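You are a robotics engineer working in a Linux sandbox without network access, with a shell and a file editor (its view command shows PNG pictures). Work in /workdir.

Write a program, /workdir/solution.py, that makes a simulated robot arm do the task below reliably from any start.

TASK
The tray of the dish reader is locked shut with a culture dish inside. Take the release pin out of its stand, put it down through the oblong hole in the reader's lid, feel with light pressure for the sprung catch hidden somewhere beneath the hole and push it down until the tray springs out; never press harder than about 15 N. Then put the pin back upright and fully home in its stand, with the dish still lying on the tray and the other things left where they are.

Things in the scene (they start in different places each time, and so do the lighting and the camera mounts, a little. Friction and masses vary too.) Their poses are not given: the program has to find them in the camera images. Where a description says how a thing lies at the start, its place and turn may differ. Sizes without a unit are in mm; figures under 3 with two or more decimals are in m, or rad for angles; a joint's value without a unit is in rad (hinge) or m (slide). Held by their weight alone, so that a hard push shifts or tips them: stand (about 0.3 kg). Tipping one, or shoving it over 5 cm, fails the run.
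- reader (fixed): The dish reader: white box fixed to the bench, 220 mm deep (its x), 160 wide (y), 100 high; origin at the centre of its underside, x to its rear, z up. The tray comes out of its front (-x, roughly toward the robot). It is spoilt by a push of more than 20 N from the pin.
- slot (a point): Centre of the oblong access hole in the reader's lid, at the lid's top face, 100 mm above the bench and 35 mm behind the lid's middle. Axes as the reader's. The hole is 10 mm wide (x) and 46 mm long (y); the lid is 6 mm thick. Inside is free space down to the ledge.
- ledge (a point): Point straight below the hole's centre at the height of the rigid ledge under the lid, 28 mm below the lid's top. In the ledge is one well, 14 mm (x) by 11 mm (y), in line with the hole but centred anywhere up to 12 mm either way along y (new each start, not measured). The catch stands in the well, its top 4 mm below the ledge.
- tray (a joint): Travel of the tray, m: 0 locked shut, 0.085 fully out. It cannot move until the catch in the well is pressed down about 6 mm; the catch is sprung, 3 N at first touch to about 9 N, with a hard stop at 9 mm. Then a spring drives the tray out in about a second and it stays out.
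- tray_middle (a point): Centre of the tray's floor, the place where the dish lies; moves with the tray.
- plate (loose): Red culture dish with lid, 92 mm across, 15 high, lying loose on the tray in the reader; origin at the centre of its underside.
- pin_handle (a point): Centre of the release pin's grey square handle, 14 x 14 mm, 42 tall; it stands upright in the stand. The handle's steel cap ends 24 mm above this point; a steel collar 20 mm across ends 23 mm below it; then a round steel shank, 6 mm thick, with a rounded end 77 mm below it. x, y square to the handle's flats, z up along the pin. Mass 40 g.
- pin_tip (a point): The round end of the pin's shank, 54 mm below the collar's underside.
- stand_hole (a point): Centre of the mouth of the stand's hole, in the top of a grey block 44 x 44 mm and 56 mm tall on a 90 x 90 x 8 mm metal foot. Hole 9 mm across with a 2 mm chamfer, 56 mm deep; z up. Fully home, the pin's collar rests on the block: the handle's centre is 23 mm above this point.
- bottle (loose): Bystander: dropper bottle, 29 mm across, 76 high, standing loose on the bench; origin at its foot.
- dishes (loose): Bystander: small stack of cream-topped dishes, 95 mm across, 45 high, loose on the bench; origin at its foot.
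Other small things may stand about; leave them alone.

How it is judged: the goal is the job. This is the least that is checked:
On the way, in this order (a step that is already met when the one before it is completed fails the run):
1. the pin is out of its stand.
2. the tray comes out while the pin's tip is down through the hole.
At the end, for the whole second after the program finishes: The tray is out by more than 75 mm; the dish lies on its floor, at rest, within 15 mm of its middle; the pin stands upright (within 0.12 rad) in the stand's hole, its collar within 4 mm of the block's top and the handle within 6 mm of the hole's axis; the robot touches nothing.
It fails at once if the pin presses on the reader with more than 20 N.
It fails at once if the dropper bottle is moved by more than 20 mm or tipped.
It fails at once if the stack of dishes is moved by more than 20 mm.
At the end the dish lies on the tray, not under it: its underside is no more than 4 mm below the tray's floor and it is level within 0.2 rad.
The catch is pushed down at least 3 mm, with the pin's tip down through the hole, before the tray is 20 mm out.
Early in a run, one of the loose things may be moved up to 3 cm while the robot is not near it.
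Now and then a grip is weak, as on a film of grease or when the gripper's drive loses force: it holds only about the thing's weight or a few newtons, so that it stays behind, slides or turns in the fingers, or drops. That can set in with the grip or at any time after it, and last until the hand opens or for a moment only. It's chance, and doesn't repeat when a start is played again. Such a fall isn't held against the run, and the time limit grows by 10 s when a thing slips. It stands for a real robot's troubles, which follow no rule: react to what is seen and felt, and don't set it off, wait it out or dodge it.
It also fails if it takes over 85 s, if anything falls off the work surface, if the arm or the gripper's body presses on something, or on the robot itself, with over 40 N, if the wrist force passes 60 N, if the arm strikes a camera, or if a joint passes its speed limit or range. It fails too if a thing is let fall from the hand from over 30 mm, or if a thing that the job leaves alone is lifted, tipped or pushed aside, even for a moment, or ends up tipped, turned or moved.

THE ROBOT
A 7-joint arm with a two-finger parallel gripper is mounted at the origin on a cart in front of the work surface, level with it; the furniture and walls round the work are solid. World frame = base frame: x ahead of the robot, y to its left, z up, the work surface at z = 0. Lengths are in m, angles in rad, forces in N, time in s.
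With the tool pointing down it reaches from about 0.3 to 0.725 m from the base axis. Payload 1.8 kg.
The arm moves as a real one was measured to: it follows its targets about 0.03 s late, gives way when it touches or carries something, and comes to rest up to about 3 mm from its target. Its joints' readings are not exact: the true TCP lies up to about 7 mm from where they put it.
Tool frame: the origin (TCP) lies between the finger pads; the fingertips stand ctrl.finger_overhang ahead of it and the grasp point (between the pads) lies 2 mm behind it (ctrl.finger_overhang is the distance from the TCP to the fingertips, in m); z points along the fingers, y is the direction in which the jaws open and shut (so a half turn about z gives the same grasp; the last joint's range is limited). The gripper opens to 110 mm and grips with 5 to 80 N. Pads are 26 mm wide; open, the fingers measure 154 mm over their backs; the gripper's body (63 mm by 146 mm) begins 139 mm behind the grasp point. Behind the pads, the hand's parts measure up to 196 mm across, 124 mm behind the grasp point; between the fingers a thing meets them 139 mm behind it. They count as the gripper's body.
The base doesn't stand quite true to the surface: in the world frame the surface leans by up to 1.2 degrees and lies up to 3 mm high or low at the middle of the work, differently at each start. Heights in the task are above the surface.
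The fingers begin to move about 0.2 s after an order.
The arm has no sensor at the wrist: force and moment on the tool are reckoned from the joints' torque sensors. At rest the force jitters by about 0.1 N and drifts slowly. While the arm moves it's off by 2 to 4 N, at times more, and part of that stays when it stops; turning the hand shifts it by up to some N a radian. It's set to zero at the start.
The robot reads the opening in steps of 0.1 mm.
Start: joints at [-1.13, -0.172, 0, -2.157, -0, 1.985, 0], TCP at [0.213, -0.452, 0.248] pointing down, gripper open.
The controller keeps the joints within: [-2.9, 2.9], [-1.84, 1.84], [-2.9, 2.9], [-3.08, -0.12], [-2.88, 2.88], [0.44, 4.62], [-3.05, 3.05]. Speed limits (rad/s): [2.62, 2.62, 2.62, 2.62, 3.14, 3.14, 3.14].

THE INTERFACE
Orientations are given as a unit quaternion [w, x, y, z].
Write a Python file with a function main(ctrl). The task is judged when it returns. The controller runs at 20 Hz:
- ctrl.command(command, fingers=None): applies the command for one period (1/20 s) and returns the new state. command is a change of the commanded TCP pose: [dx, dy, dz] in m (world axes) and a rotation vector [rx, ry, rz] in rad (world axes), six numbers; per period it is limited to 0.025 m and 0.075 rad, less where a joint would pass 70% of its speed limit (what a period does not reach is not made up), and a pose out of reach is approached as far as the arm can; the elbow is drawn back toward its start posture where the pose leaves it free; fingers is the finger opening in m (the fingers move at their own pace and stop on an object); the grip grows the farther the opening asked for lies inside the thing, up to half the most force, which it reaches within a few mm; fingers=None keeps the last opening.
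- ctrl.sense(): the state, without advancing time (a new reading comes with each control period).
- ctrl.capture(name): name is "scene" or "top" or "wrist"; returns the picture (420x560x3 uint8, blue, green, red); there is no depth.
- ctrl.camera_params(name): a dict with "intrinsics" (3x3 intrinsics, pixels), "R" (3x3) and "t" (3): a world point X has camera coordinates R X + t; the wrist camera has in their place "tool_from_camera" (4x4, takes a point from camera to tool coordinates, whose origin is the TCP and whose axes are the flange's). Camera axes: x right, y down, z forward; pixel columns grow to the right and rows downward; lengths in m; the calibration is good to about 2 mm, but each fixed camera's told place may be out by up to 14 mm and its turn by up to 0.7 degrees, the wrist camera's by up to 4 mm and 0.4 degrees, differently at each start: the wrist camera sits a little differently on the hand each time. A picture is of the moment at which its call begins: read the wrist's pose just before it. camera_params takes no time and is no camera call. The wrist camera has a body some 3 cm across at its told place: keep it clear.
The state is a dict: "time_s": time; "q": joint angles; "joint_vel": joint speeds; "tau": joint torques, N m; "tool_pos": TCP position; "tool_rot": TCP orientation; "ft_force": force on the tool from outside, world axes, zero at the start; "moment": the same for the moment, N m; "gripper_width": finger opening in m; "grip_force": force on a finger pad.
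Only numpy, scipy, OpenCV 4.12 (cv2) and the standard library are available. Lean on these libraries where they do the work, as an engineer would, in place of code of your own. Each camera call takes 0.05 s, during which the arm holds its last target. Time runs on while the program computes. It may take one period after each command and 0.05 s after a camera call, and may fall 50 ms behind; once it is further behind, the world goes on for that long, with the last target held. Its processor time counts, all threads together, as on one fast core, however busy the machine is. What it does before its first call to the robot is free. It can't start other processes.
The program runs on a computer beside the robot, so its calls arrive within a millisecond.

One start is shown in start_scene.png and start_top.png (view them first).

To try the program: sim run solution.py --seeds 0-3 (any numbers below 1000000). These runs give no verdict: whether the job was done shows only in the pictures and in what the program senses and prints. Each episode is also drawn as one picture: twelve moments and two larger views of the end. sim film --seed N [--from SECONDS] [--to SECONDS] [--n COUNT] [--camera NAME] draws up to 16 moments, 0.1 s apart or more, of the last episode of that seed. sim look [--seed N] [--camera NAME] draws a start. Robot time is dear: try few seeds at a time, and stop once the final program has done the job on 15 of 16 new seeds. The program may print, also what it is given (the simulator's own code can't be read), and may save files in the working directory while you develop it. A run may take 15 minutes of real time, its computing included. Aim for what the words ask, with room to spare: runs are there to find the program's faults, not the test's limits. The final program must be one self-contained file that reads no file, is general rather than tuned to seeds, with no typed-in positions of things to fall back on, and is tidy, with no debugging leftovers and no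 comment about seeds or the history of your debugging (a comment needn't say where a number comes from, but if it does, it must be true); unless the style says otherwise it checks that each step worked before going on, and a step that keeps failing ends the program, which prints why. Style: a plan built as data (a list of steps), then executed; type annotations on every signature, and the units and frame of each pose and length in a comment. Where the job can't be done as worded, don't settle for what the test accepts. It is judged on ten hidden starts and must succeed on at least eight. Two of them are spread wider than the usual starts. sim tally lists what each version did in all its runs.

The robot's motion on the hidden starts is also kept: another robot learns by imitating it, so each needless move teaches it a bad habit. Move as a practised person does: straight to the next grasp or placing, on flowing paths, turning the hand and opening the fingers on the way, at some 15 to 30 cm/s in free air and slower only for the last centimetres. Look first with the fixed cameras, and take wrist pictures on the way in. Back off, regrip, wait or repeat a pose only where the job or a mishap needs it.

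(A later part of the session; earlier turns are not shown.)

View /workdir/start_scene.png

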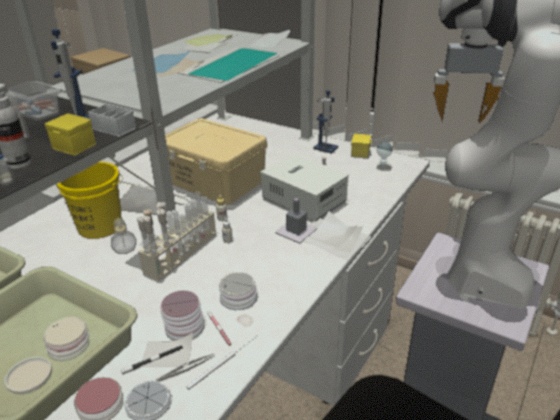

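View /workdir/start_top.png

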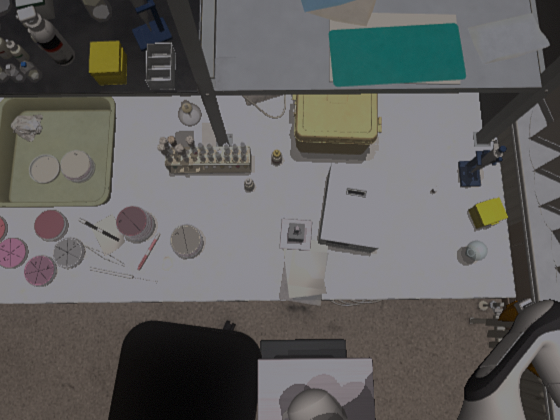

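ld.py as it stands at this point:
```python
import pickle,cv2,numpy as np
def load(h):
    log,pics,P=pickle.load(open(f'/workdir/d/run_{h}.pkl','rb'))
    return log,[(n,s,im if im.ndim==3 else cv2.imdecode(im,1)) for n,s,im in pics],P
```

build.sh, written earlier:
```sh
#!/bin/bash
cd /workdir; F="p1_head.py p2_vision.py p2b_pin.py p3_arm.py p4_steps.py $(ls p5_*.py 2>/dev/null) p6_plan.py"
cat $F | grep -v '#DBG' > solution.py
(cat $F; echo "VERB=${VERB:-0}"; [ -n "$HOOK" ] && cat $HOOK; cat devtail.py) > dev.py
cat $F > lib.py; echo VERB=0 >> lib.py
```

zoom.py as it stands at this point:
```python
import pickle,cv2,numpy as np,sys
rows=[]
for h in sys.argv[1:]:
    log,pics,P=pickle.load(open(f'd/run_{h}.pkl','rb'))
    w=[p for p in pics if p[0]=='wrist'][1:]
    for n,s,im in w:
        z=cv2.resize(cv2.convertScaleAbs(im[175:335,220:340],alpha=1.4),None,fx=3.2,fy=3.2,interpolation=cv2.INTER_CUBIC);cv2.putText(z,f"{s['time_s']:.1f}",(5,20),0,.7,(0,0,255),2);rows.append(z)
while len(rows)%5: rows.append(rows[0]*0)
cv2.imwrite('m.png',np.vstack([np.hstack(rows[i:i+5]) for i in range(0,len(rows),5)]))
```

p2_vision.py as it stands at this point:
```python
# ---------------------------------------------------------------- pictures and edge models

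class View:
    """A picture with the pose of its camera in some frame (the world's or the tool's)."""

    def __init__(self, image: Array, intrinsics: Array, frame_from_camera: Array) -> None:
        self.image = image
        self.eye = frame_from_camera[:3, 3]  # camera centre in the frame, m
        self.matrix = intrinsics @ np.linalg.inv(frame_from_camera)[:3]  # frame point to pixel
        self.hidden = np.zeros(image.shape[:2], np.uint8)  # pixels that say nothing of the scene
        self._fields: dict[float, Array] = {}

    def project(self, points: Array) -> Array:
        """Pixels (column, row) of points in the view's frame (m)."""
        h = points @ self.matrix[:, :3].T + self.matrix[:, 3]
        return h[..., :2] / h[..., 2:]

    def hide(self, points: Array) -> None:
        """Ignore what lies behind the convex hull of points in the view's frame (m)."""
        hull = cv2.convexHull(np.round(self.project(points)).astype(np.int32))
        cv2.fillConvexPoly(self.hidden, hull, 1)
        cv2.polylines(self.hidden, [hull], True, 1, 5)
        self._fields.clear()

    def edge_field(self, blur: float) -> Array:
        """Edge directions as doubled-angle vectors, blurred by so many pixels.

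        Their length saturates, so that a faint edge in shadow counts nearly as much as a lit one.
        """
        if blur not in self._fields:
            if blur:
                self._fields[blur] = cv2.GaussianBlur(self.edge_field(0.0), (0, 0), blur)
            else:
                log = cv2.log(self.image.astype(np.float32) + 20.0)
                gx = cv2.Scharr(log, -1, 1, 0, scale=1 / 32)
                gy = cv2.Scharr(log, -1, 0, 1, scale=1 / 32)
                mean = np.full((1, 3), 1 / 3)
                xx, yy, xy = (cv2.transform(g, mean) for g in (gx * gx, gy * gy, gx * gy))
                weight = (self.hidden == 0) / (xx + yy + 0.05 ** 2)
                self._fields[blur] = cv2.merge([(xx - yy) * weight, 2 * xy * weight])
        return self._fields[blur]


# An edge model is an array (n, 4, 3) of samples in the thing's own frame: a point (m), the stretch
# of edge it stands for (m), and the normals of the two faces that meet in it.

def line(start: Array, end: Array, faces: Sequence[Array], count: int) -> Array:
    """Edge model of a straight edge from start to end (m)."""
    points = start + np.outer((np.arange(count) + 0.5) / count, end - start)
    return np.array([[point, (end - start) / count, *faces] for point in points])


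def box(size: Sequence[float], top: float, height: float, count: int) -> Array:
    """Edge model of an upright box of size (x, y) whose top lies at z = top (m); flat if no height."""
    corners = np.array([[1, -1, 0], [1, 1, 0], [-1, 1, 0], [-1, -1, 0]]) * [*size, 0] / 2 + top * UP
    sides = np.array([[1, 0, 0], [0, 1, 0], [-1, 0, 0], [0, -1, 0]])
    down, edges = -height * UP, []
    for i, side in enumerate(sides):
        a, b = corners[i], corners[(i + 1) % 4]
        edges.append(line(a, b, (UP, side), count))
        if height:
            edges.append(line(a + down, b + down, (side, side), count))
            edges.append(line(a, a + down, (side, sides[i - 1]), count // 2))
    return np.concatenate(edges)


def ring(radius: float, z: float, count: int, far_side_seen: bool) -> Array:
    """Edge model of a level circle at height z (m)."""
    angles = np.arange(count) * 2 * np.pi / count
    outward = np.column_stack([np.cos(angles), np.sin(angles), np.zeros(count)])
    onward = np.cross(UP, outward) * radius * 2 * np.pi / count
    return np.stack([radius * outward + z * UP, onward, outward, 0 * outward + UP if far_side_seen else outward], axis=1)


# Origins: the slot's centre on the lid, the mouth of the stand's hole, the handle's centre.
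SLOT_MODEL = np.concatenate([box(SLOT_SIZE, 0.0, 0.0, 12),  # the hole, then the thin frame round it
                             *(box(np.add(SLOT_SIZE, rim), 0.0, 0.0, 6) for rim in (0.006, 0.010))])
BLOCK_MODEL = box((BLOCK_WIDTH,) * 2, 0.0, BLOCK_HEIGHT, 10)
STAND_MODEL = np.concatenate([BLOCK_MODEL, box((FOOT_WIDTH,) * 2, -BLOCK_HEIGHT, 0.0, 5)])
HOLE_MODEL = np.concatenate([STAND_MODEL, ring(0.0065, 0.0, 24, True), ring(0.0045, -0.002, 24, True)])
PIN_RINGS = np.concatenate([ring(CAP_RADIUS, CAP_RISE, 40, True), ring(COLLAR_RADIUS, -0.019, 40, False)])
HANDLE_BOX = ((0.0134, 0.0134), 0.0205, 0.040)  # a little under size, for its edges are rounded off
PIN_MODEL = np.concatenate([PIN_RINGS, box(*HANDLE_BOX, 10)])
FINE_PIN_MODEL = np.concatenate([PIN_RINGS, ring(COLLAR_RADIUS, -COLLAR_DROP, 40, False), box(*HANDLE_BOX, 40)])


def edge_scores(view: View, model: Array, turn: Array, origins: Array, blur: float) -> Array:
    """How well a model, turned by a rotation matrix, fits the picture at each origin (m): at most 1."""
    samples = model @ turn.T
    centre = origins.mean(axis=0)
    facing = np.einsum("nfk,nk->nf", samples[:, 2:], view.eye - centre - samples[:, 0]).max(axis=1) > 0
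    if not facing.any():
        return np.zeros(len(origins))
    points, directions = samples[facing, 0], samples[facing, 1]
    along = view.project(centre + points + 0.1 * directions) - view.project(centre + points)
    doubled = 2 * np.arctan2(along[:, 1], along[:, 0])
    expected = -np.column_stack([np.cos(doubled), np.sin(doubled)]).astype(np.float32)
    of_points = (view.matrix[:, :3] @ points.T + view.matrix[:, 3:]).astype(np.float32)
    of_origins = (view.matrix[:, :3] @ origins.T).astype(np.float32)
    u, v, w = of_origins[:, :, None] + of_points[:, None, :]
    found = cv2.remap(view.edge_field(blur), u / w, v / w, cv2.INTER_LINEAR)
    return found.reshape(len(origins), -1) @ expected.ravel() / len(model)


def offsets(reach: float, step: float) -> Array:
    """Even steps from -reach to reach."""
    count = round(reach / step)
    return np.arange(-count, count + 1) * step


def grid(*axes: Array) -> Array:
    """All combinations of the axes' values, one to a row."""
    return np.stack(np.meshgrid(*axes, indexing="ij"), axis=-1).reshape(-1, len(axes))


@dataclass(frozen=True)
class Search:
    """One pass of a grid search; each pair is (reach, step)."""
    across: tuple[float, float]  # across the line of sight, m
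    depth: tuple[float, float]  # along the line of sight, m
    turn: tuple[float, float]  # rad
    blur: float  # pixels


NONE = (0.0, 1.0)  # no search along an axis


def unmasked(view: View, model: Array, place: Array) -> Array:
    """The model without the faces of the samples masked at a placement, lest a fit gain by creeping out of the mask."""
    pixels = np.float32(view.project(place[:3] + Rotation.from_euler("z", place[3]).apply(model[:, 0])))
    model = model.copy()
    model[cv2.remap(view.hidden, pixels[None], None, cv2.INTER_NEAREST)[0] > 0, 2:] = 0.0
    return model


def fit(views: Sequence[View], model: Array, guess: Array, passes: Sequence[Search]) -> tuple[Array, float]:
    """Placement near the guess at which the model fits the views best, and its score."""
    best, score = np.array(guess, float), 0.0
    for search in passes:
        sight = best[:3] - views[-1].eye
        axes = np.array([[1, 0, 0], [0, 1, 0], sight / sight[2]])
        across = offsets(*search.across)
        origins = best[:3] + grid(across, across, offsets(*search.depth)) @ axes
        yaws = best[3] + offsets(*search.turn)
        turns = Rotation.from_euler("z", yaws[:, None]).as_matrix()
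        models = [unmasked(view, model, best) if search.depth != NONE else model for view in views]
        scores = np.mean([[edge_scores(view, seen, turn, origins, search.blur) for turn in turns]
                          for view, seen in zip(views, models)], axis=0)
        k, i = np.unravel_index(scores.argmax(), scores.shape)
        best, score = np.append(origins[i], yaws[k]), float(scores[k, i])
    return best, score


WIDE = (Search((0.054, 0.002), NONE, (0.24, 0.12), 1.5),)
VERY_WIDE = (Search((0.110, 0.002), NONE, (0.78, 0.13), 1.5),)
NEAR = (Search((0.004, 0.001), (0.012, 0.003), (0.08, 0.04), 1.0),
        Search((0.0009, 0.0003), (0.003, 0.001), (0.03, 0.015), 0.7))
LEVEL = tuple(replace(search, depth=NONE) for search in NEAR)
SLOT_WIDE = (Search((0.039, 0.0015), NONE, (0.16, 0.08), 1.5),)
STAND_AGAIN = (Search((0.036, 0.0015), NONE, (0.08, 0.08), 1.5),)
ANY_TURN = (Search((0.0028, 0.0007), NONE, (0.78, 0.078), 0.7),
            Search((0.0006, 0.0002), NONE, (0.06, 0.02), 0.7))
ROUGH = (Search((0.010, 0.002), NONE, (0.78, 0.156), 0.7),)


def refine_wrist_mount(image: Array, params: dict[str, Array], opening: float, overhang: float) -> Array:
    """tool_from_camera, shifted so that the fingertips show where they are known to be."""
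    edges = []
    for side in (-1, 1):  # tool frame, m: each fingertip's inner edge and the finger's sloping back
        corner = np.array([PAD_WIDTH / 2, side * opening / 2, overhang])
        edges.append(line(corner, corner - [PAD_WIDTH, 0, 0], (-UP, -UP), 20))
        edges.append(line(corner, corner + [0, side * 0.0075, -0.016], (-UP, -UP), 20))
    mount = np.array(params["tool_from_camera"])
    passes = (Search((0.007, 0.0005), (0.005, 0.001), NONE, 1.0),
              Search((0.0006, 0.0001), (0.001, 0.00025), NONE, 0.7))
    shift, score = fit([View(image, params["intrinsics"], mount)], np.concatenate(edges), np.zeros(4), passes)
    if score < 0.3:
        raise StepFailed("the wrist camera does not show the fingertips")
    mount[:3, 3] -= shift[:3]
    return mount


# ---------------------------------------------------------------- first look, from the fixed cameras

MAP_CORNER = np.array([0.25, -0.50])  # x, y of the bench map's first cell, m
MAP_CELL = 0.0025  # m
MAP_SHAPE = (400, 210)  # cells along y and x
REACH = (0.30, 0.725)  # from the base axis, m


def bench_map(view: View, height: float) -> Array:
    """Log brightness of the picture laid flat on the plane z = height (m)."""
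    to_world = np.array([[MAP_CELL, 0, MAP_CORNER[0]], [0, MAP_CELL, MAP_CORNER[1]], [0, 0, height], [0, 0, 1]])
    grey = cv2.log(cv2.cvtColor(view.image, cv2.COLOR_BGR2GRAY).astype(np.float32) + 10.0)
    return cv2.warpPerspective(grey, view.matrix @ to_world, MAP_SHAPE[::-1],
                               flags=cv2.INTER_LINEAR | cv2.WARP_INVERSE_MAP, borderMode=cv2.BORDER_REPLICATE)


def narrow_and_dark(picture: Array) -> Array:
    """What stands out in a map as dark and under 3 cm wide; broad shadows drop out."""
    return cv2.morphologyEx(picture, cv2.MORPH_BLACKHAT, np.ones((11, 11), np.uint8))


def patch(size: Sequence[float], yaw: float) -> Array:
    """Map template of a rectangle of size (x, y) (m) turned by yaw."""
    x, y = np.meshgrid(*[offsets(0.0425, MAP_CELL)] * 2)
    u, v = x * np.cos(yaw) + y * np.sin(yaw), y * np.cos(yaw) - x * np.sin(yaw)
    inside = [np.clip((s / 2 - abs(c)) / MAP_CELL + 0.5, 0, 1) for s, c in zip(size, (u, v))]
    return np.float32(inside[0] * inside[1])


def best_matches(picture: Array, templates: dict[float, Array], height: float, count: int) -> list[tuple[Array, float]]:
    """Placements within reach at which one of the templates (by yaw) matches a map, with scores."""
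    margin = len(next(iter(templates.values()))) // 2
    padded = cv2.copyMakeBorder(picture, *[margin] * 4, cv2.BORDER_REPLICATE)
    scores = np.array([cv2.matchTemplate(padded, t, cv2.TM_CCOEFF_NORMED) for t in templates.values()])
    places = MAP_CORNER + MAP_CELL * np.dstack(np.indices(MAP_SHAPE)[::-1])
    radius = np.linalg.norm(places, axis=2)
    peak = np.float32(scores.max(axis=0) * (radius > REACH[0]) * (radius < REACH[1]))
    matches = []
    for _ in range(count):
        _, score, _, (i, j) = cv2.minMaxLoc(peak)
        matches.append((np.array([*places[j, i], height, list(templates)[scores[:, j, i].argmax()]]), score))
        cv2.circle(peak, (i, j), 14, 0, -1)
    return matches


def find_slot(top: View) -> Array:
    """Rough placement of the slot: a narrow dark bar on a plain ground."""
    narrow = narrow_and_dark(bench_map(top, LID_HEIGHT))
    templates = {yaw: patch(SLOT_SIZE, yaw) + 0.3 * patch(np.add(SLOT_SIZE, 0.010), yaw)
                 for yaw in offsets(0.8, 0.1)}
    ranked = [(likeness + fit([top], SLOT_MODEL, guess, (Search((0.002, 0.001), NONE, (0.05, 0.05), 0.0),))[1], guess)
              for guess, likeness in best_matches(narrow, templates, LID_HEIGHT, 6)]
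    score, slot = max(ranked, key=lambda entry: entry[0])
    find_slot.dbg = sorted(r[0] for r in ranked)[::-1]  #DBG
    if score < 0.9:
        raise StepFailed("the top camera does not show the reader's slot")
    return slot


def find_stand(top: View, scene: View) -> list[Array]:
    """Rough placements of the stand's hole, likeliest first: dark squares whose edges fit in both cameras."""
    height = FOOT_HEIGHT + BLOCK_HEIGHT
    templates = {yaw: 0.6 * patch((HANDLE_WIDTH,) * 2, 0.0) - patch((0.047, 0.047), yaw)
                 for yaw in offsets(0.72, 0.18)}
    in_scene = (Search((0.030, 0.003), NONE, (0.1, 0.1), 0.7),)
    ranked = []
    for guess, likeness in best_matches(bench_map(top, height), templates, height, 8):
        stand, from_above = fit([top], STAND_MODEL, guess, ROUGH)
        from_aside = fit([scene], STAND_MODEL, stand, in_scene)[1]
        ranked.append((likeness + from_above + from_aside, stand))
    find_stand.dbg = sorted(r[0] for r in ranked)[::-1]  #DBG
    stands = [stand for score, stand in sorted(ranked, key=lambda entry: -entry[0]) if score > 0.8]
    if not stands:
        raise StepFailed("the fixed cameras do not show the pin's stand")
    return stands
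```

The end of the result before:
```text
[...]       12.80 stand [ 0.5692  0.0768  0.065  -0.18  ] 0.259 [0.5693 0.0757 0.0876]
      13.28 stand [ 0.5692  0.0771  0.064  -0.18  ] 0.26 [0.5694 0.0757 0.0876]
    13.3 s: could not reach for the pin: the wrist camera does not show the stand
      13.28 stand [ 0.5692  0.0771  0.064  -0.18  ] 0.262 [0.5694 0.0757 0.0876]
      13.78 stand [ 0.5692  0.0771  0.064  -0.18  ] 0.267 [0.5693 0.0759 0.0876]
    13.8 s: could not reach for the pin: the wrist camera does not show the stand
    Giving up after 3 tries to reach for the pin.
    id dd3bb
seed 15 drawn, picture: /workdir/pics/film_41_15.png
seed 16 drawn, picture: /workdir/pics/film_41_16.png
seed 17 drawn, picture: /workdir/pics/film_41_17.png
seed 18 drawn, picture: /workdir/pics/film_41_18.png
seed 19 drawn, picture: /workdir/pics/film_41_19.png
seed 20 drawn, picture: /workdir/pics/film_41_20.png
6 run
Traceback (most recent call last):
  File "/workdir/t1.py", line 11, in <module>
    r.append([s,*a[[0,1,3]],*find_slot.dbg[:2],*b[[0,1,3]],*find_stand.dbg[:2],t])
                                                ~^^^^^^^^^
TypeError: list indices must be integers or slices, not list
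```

```bash
cd /workdir; grep -A20 '^seed 18' o1.txt | grep grasp;  grep -A20 '^seed 20' o1.txt | grep grasp; python3 - <<'E'
from ld import *
o=[]
for h,a,b in (('dd3bb',2,13),('4a2b0',6.8,10)):
  log,pics,P=load(h)
  for n,s,im in pics:
    if n=='wrist' and a<s['time_s']<b:
        z=cv2.resize(cv2.convertScaleAbs(im[140:340,210:350],alpha=1.5),None,fx=2.2,fy=2.2,interpolation=cv2.INTER_CUBIC);cv2.putText(z,f"{s['time_s']:.1f}",(5,20),0,.7,(0,0,255),2);o.append(z)
  for s,c,f in log:
    if (7.3<s['time_s']<8.4 if h=='dd3bb' else 8.9<s['time_s']<9.3): print(round(s['time_s'],2),round(s['grip_force'],1),s['gripper_width'],s['ft_force'].round(1),(s['tool_pos']*1e3).round(1),(c[:3]*1e3).round(2))
  print([(round(s['time_s'],2),round(s['grip_force'])) for s,c,f in log if s['gripper_width']<.015 and s['grip_force']<35])
while len(o)%6:o.append(o[0]*0)
cv2.imwrite('m.png',np.vstack([np.hstack(o[i:i+6]) for i in range(0,len(o),6)]))
E
```

View /workdir/m.png

```text
      5.25 grasp [0.4   0.    0.004] -0.01 [-0.37    0.     77.0001] 0.359
      6.90 grasp [0.4   0.    0.004] -0.01 [-0.37    0.     77.0001] 0.419
      7.30 grasp [0.4   0.    0.004] -0.01 [-0.37    0.     77.0001] 0.369
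      9.70 grasp [0.4   0.    0.004] -0.01 [-0.37    0.     77.0001] 0.395
      9.95 grasp [0.4   0.    0.004] -0.01 [-0.37    0.     77.0001] 0.427
      4.90 grasp [-0.4     0.     -0.0032] -0.008 [-1.016   0.     76.9943] 0.351
      6.35 grasp [-0.4  0.   0.5] 0.0 [-0.4  0.  77.5] 0.345
      6.60 grasp [-0.4  0.   0. ] 0.0 [-0.4  0.  77. ] 0.403
      8.60 grasp [-0.4     0.     -0.0032] -0.008 [-1.016   0.     76.9943] 0.458
      10.20 grasp [-0.4  0.   0. ] 0.0 [-0.4  0.  77. ] 0.424
7.35 40.0 0.011868 [0.7 0.1 1.2] [ 602.3 -167.6  174.2] [-0.03  0.02 -1.09]
7.4 40.0 0.011868 [0.9 0.  1.3] [ 602.1 -167.6  173.2] [-0.    0.01 -1.33]
7.45 40.0 0.011868 [1.5 0.3 1.9] [ 601.9 -167.5  172. ] [ 0.01  0.01 -1.52]
7.5 40.0 0.011868 [0.  1.  1.9] [ 601.7 -167.5  170.6] [ 0.03 -0.   -1.57]
7.55 40.0 0.011868 [0.4 1.6 1.5] [ 601.7 -167.5  169.1] [ 0.04 -0.   -1.58]
7.6 40.0 0.011868 [1.9 0.4 0.4] [ 601.8 -167.5  167.3] [ 0.04 -0.   -1.57]
7.65 40.0 0.011868 [1.5 0.8 1.2] [ 601.9 -167.5  165.5] [ 0.04 -0.   -1.55]
7.7 40.0 0.011868 [0.9 1.5 0.7] [ 602.  -167.5  163.8] [ 0.03  0.   -1.53]
7.75 40.0 0.011868 [1.1 1.7 1.3] [ 602.1 -167.6  162.2] [ 0.02  0.   -1.51]
7.8 40.0 0.011868 [1.9 2.3 2.1] [ 602.1 -167.6  160.8] [ 0.01  0.   -1.5 ]
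7.85 40.0 0.011868 [1.4 2.1 2. ] [ 602.1 -167.6  159.4] [ 0.01  0.01 -1.51]
7.9 40.0 0.011868 [2.5 1.5 2. ] [ 602.  -167.6  158. ] [ 0.01  0.01 -1.52]
7.95 40.0 0.011868 [2.1 1.2 1.9] [ 602.  -167.5  156.6] [ 0.02  0.01 -1.53]
8.0 40.0 0.011868 [2.2 1.5 1.9] [ 602.  -167.5  155. ] [ 0.02  0.   -1.53]
8.05 40.0 0.011868 [0.2 1.8 8.5] [ 602.3 -167.6  153.9] [ 0.02  0.   -1.53]
8.1 40.0 0.011868 [1.  2.3 7.1] [ 602.4 -167.6  154. ] [-0.    0.01 -1.56]
8.15 40.0 0.011868 [1.1 2.2 7.3] [ 602.5 -167.6  153.9] [-0.01  0.01 -0.11]
8.2 40.0 0.011868 [1.2 2.2 7.1] [ 602.5 -167.6  154. ] [-0.02  0.01  0.28]
8.25 40.0 0.011868 [1.2 2.1 6.7] [ 602.5 -167.6  154. ] [-0.02  0.01  1.11]
8.3 40.0 0.011868 [0.7 2.2 3.6] [ 602.6 -167.7  154.2] [-0.02  0.01  2.24]
8.35 40.0 0.011868 [1.4 1.5 0.1] [ 602.8 -167.7  154.7] [-0.03  0.01  3.51]
[]
8.95 40.0 0.011868 [ 1.3 -1.4  1.3] [ 604.1 -143.7  153.3] [-0.   -0.   -1.51]
9.0 40.0 0.011868 [ 1.8 -1.1  1.1] [ 604.1 -143.7  151.8] [ 0.   -0.   -1.51]
9.05 40.0 0.011868 [ 1.6 -0.7  1.3] [ 604.  -143.7  150.3] [ 0.   -0.01 -1.51]
9.1 40.0 0.011868 [ 2.1 -2.   0.5] [ 604.1 -143.7  148.8] [ 0.01 -0.   -1.51]
9.15 40.0 0.011868 [ 1.3 -1.8  6. ] [ 604.3 -143.8  148.1] [ 0.   -0.   -1.51]
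9.2 40.0 0.011868 [ 1.8 -1.5  6.6] [ 604.5 -143.8  148.1] [-0.02  0.   -1.57]
9.25 40.0 0.011868 [ 1.4 -1.2  7.2] [ 604.5 -143.8  148.1] [0.03 0.23 0.29]
[]
```

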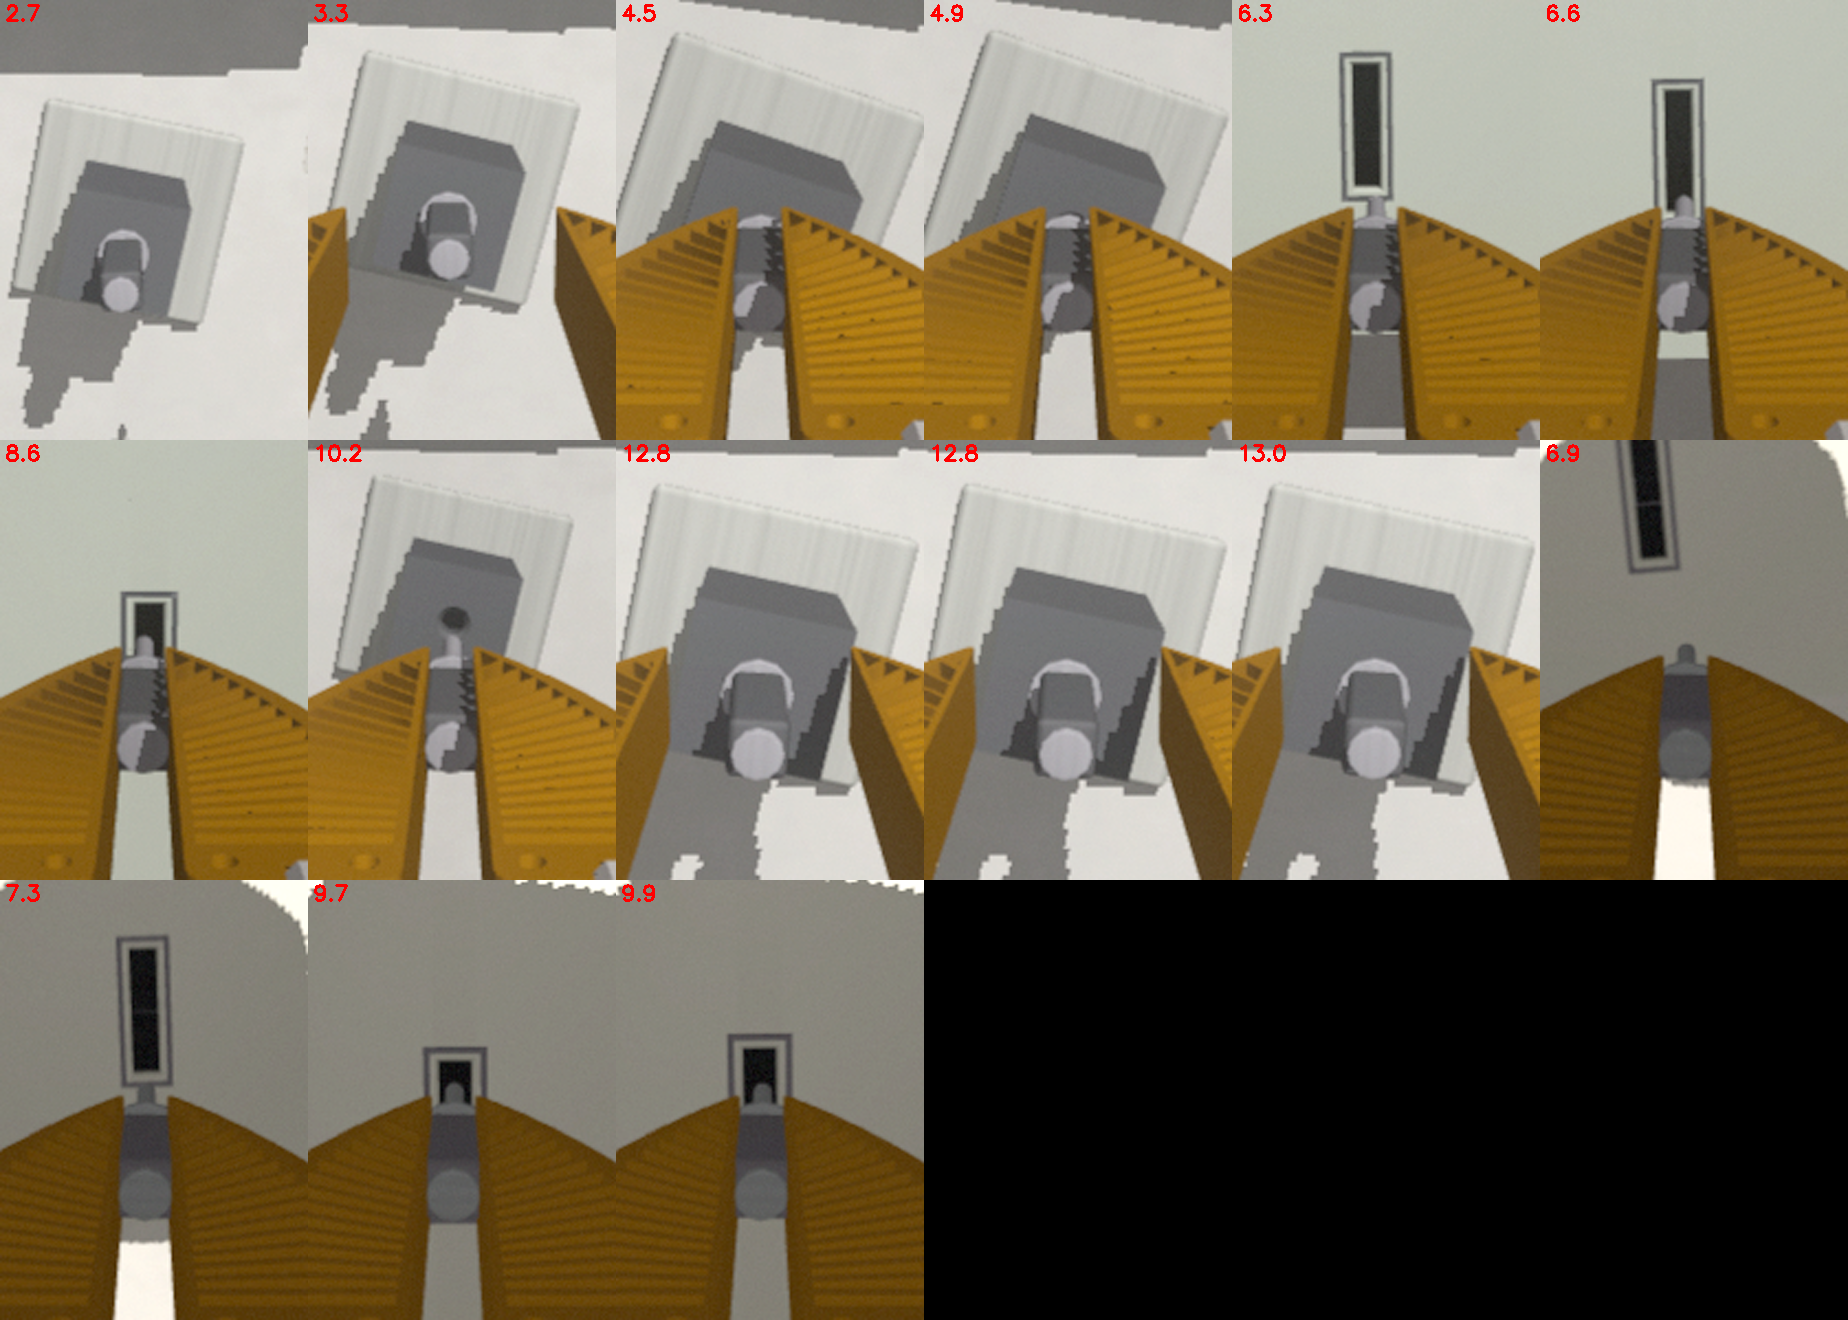

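```bash
cd /workdir; sed -i 's/weight = (self.hidden == 0) \/ (xx + yy + 0.05 \*\* 2)/weight = (self.hidden == 0) \/ (xx + yy + FAINT_EDGE ** 2)/; s/^class View:/FAINT_EDGE = 0.05  # gradient of log brightness, per pixel, at which an edge counts half\n\n\nclass View:/' p2_vision.py; ./build.sh; cat > ds.py <<'E'
from lib import *
import lib,glob
from ld import *
np.set_printoptions(precision=1,suppress=True,linewidth=220)
class C:
    finger_overhang=.017
    def sense(s):return s.s
    def capture(s,n):return s.im
    def camera_params(s,n):return s.P[n]
def dataset():
  D=[]
  for f in sorted(glob.glob('d/run_*.pkl')):
    h=f[6:11]
    try: log,pics,P=load(h)
    except Exception: continue
    if h in('a1fa2','99f00','4f2c2','33819'): continue
    W=P['wrist'];w=[p for p in pics if p[0]=='wrist'];m=refine_wrist_mount(w[0][2],W,w[0][1]['gripper_width'],.017)
    def mk(p,held,m=m,W=W):
        c=C();_,c.s,c.im=p;job=Job(Arm(c));job.intrinsics=W['intrinsics'];job.mount=m;job.arm.holding=held;job.grasp=PinPose(np.zeros(3),FLIP);return wrist_view(job)
    fv=[]
    for n in('top','scene'):
        c=C();c.P=P;_,c.s,c.im=[p for p in pics if p[0]==n][0];fv.append(fixed_view(Arm(c),n))
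    z=min(s['tool_pos'][2] for s,c,f in log if s['tool_pos'][1]<-.04 and s['tool_pos'][0]>.5)
    D.append(dict(h=h,top=fv[0],scene=fv[1],stand=[mk(p,0) for p in w[1:3]],slot=[mk(p,1) for p in w[5:7]],lid=.105 if h=='dd3bb' else z-.0362))
  return D
E
cat > t9.py <<'E'
from ds import *
D=dataset();print([d['h'] for d in D])
def wall():
    hx,hy=np.array(SLOT_SIZE)/2;cs=np.array([[hx,-hy,0],[hx,hy,0],[-hx,hy,0],[-hx,-hy,0]]);ns=np.array([[1,0,0],[0,1,0],[-1,0,0],[0,-1,0.]])
    near=[line(cs[i],cs[(i+1)%4],(ns[i],ns[i]),8) for i in range(4)];far=[line(cs[i]-.006*UP,cs[(i+1)%4]-.006*UP,(-ns[i],-ns[i]),8) for i in range(4)]
    return np.concatenate(near+far)
fr=lambda n,r=(.006,.010):[box(np.add(SLOT_SIZE,x),0,0,n) for x in r]
Ms={'cur':SLOT_MODEL,'old':np.concatenate([box(SLOT_SIZE,0,0,8)]+fr(8)),'wall':np.concatenate([wall()]+fr(8)),'wall+top':np.concatenate([wall(),box(SLOT_SIZE,0,0,4)]+fr(8)),'wall2':np.concatenate([wall()]+fr(8,(.0055,.0095)))}
for d in D: d['g']=find_slot(d['top']);d['s']=find_stand(d['top'],d['scene'])[0]
for g0 in(.05,.03):
    lib.FAINT_EDGE=g0
    for d in D:
        for v in d['slot']+d['stand']+[d['top'],d['scene']]:v._fields.clear()
    for k,M in Ms.items():
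        a=[fit(d['slot'][:1],M,d['g'],SLOT_WIDE+NEAR) for d in D];b=[fit(d['slot'],M,p,NEAR) for d,(p,_) in zip(D,a)]
        for r in(a,b):
            e=np.array([(p[2]-d['lid'])*1e3 for d,(p,_) in zip(D,r)]);print(g0,k,e,'sd',e.std().round(1),'min',round(min(s for _,s in r),2))
    a=[fit(d['stand'][:1],STAND_MODEL,d['s'],WIDE+NEAR) for d in D];print('true',np.array([s for _,s in a])*100)
    print('prior',np.array([(p[2]+.036-d['lid'])*1e3 for d,(p,_) in zip(D,a)]))
    print('false',np.array([max(fit(d['stand'][:1],STAND_MODEL,p+o,WIDE+NEAR)[1] for o in([.07,0,0,0],[-.07,0,0,0],[0,-.07,0,.5],[.1,-.1,0,.5])) for d,(p,_) in zip(D,a)])*100)
    print('falseslot',np.array([fit(d['stand'][:1],Ms['wall'],p+[0,-.08,.036,0],SLOT_WIDE+NEAR)[1] for d,(p,_) in zip(D,a)])*100)
    print('pin',np.array([fit(d['stand'],PIN_MODEL,p+[0,0,.023,0],ANY_TURN)[1] for d,(p,_) in zip(D,a)])*100)
    print('nopin',np.array([fit(d['stand'][1:],PIN_MODEL,p+[.01,-.012,.023,0],ANY_TURN)[1] for d,(p,_) in zip(D,a)])*100)
    m=[]
    for d in D: find_stand(d['top'],d['scene']);m.append(find_stand.dbg[0]-find_stand.dbg[1])
    print('margin',np.array(m)*100)
E
python3 t9.py
```

```text
['27988', '2863b', '3e659', '49a1a', '4a2b0', '628b3', '7e612', 'a2f83', 'ab104', 'd549a', 'd954f', 'db2fa', 'dd3bb', 'e7ce2', 'ec1e0', 'fe2fe']
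0.05 cur [  1.6   2.4  -4.9  -1.8  -1.9 -10.4  -0.2   2.6  -1.7  -1.4   1.9  -1.5 -15.   -1.4  -0.4   2.8] sd 4.6 min 0.54
0.05 cur [  0.6   2.4   1.1   4.2  -1.9  -0.4  -0.2   1.6  -0.7  -0.4   1.9   0.5 -17.    0.6  -3.4   0.8] sd 4.5 min 0.37
0.05 old [ -0.4   1.4  -2.9   0.2  -1.9  -9.4   0.8   0.6  -2.7  -1.4   2.9  -0.5 -16.   -0.4  -1.4   0.8] sd 4.5 min 0.45
0.05 old [  0.6  -0.6   1.1   6.2  -1.9   0.6  -1.2   0.6  -0.7  -0.4   2.9   0.5 -19.    0.6  -1.4   0.8] sd 5.1 min 0.33
0.05 wall [  2.6   2.4   0.1   1.2  -0.9  -5.4   0.8   1.6  -0.7   0.6   5.9   3.5 -11.    1.6   4.6   1.8] sd 3.9 min 0.34
0.05 wall [ 0.6  2.4  2.1  5.2 -0.9 -3.4  0.8  2.6 -0.7  1.6  3.9  2.5 -9.   3.6 -1.4  1.8] sd 3.3 min 0.25
0.05 wall+top [ 2.6  3.4 -2.9  1.2 -0.9 -9.4  2.8  2.6 -0.7  0.6  3.9  0.5 -8.   3.6  4.6  3.8] sd 4.0 min 0.39
0.05 wall+top [  1.6   4.4   2.1   5.2  -0.9  -0.4  -0.2   2.6  -0.7   0.6   2.9   3.5 -17.    3.6   1.6   1.8] sd 4.9 min 0.28
0.05 wall2 [ 4.6  7.4  1.1  3.2  2.1 -3.4  3.8  4.6  2.3  4.6  7.9  6.5 -8.   5.6  4.6  5.8] sd 3.9 min 0.34
0.05 wall2 [  2.6   5.4   4.1   7.2   2.1  -1.4   3.8   3.6   1.3   2.6   5.9   4.5 -10.    4.6   1.6   3.8] sd 3.8 min 0.25
true [42.5 54.8 47.4 49.7 46.  41.4 53.5 45.5 52.3 45.8 42.  40.7 29.9 43.  40.3 48.3]
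prior [-2.4  5.4 -1.9  1.2 -0.9 -4.4  8.8  6.6  3.3  2.6  9.9  2.5  0.   5.6 -0.4 -2.2]
false [19.8 21.7 16.  17.4 19.6 13.4 16.6 23.5 19.3 18.6 16.5 14.7 15.6 20.4 20.2 21.8]
falseslot [ 9.  10.9 16.5 15.5 11.2 15.8  7.6  8.6 14.5 12.6 12.8  8.8 10.3  9.3 14.   9.4]
pin [32.2 38.3 29.5 40.3 29.3 32.  32.8 38.4 41.4 34.9 35.8 35.1 40.5 34.3 32.4 45.7]
nopin [11.7 12.9 18.2 13.3 19.6 13.8 11.1 13.1 11.5 18.8 12.7 12.7  6.9 17.  12.2 14.6]
margin [49.3 26.  30.  37.7 49.9 44.2 42.6 50.5 46.  41.1 37.  46.8 27.1 49.8 25.6 50.3]
0.03 cur [  1.6   4.4  -2.9   0.2  -0.9  -7.4   2.8   2.6   0.3  -1.4   3.9  -0.5 -15.   -1.4   1.6   3.8] sd 4.7 min 0.63
0.03 cur [  0.6   4.4   2.1   7.2  -1.9   2.6   0.8   2.6  -0.7  -0.4   1.9   2.5 -16.    0.6  -1.4   2.8] sd 4.8 min 0.43
0.03 old [  0.6   2.4  -1.9   1.2  -0.9  -6.4   0.8   1.6  -1.7  -1.4   3.9   3.5 -15.   -0.4  -0.4   2.8] sd 4.4 min 0.57
0.03 old [ -0.4   0.4   2.1   7.2  -0.9   4.6   0.8   1.6  -1.7  -0.4   6.9   1.5 -18.    0.6  -0.4   0.8] sd 5.4 min 0.4
0.03 wall [  2.6   5.4   1.1   3.2   0.1  -5.4   2.8   2.6   0.3   0.6   5.9   7.5 -11.    3.6   4.6   3.8] sd 4.4 min 0.42
0.03 wall [ 1.6  4.4  3.1  9.2  0.1 -5.4  1.8  2.6  0.3  1.6  8.9  4.5 -9.   2.6  1.6  1.8] sd 4.3 min 0.3
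0.03 wall+top [ 2.6  5.4  1.1  2.2  0.1 -4.4  3.8  3.6  0.3  0.6  5.9  3.5 -8.   3.6  4.6  4.8] sd 3.6 min 0.47
0.03 wall+top [  1.6   5.4   3.1   7.2   0.1   2.6   0.8   3.6   0.3   1.6   7.9   3.5 -10.    2.6   1.6   2.8] sd 3.8 min 0.33
0.03 wall2 [ 4.6  7.4  3.1  5.2  2.1 -1.4  4.8  5.6  3.3  3.6  7.9  8.5 -8.   5.6  4.6  7.8] sd 3.9 min 0.43
0.03 wall2 [  3.6   5.4   6.1   9.2   1.1   1.6   2.8   4.6   0.3   3.6   9.9   6.5 -13.    4.6   1.6   4.8] sd 5.0 min 0.31
true [49.4 60.7 55.5 56.  54.7 48.3 59.4 50.7 58.2 53.4 50.9 47.3 35.6 48.2 46.4 52.6]
prior [-2.4  6.4 -1.9  1.2 -0.9 -2.4  8.8  6.6  3.3  2.6 13.9  6.5  0.   5.6 -1.4 -2.2]
false [22.5 23.4 29.5 21.6 22.3 18.9 18.9 26.8 22.  26.5 20.8 18.4 20.3 23.8 24.1 25.3]
falseslot [10.7 11.9 20.4 19.6 12.9 23.4  9.  10.3 17.4 14.4 13.9 11.1 11.8 10.5 17.9  8.4]
pin [40.4 42.  35.4 44.  37.9 38.  40.  43.2 45.2 41.4 39.9 41.1 45.9 39.6 39.9 49.7]
nopin [14.1 14.  20.4 14.8 22.2 15.3 12.3 14.5 12.4 21.7 13.4 13.9  7.7 18.4 14.  16.1]
margin [54.5 27.4 33.8 37.5 56.  46.6 47.8 54.1 49.4 43.7 40.9 49.6 31.  51.6 25.8 51.1]
```

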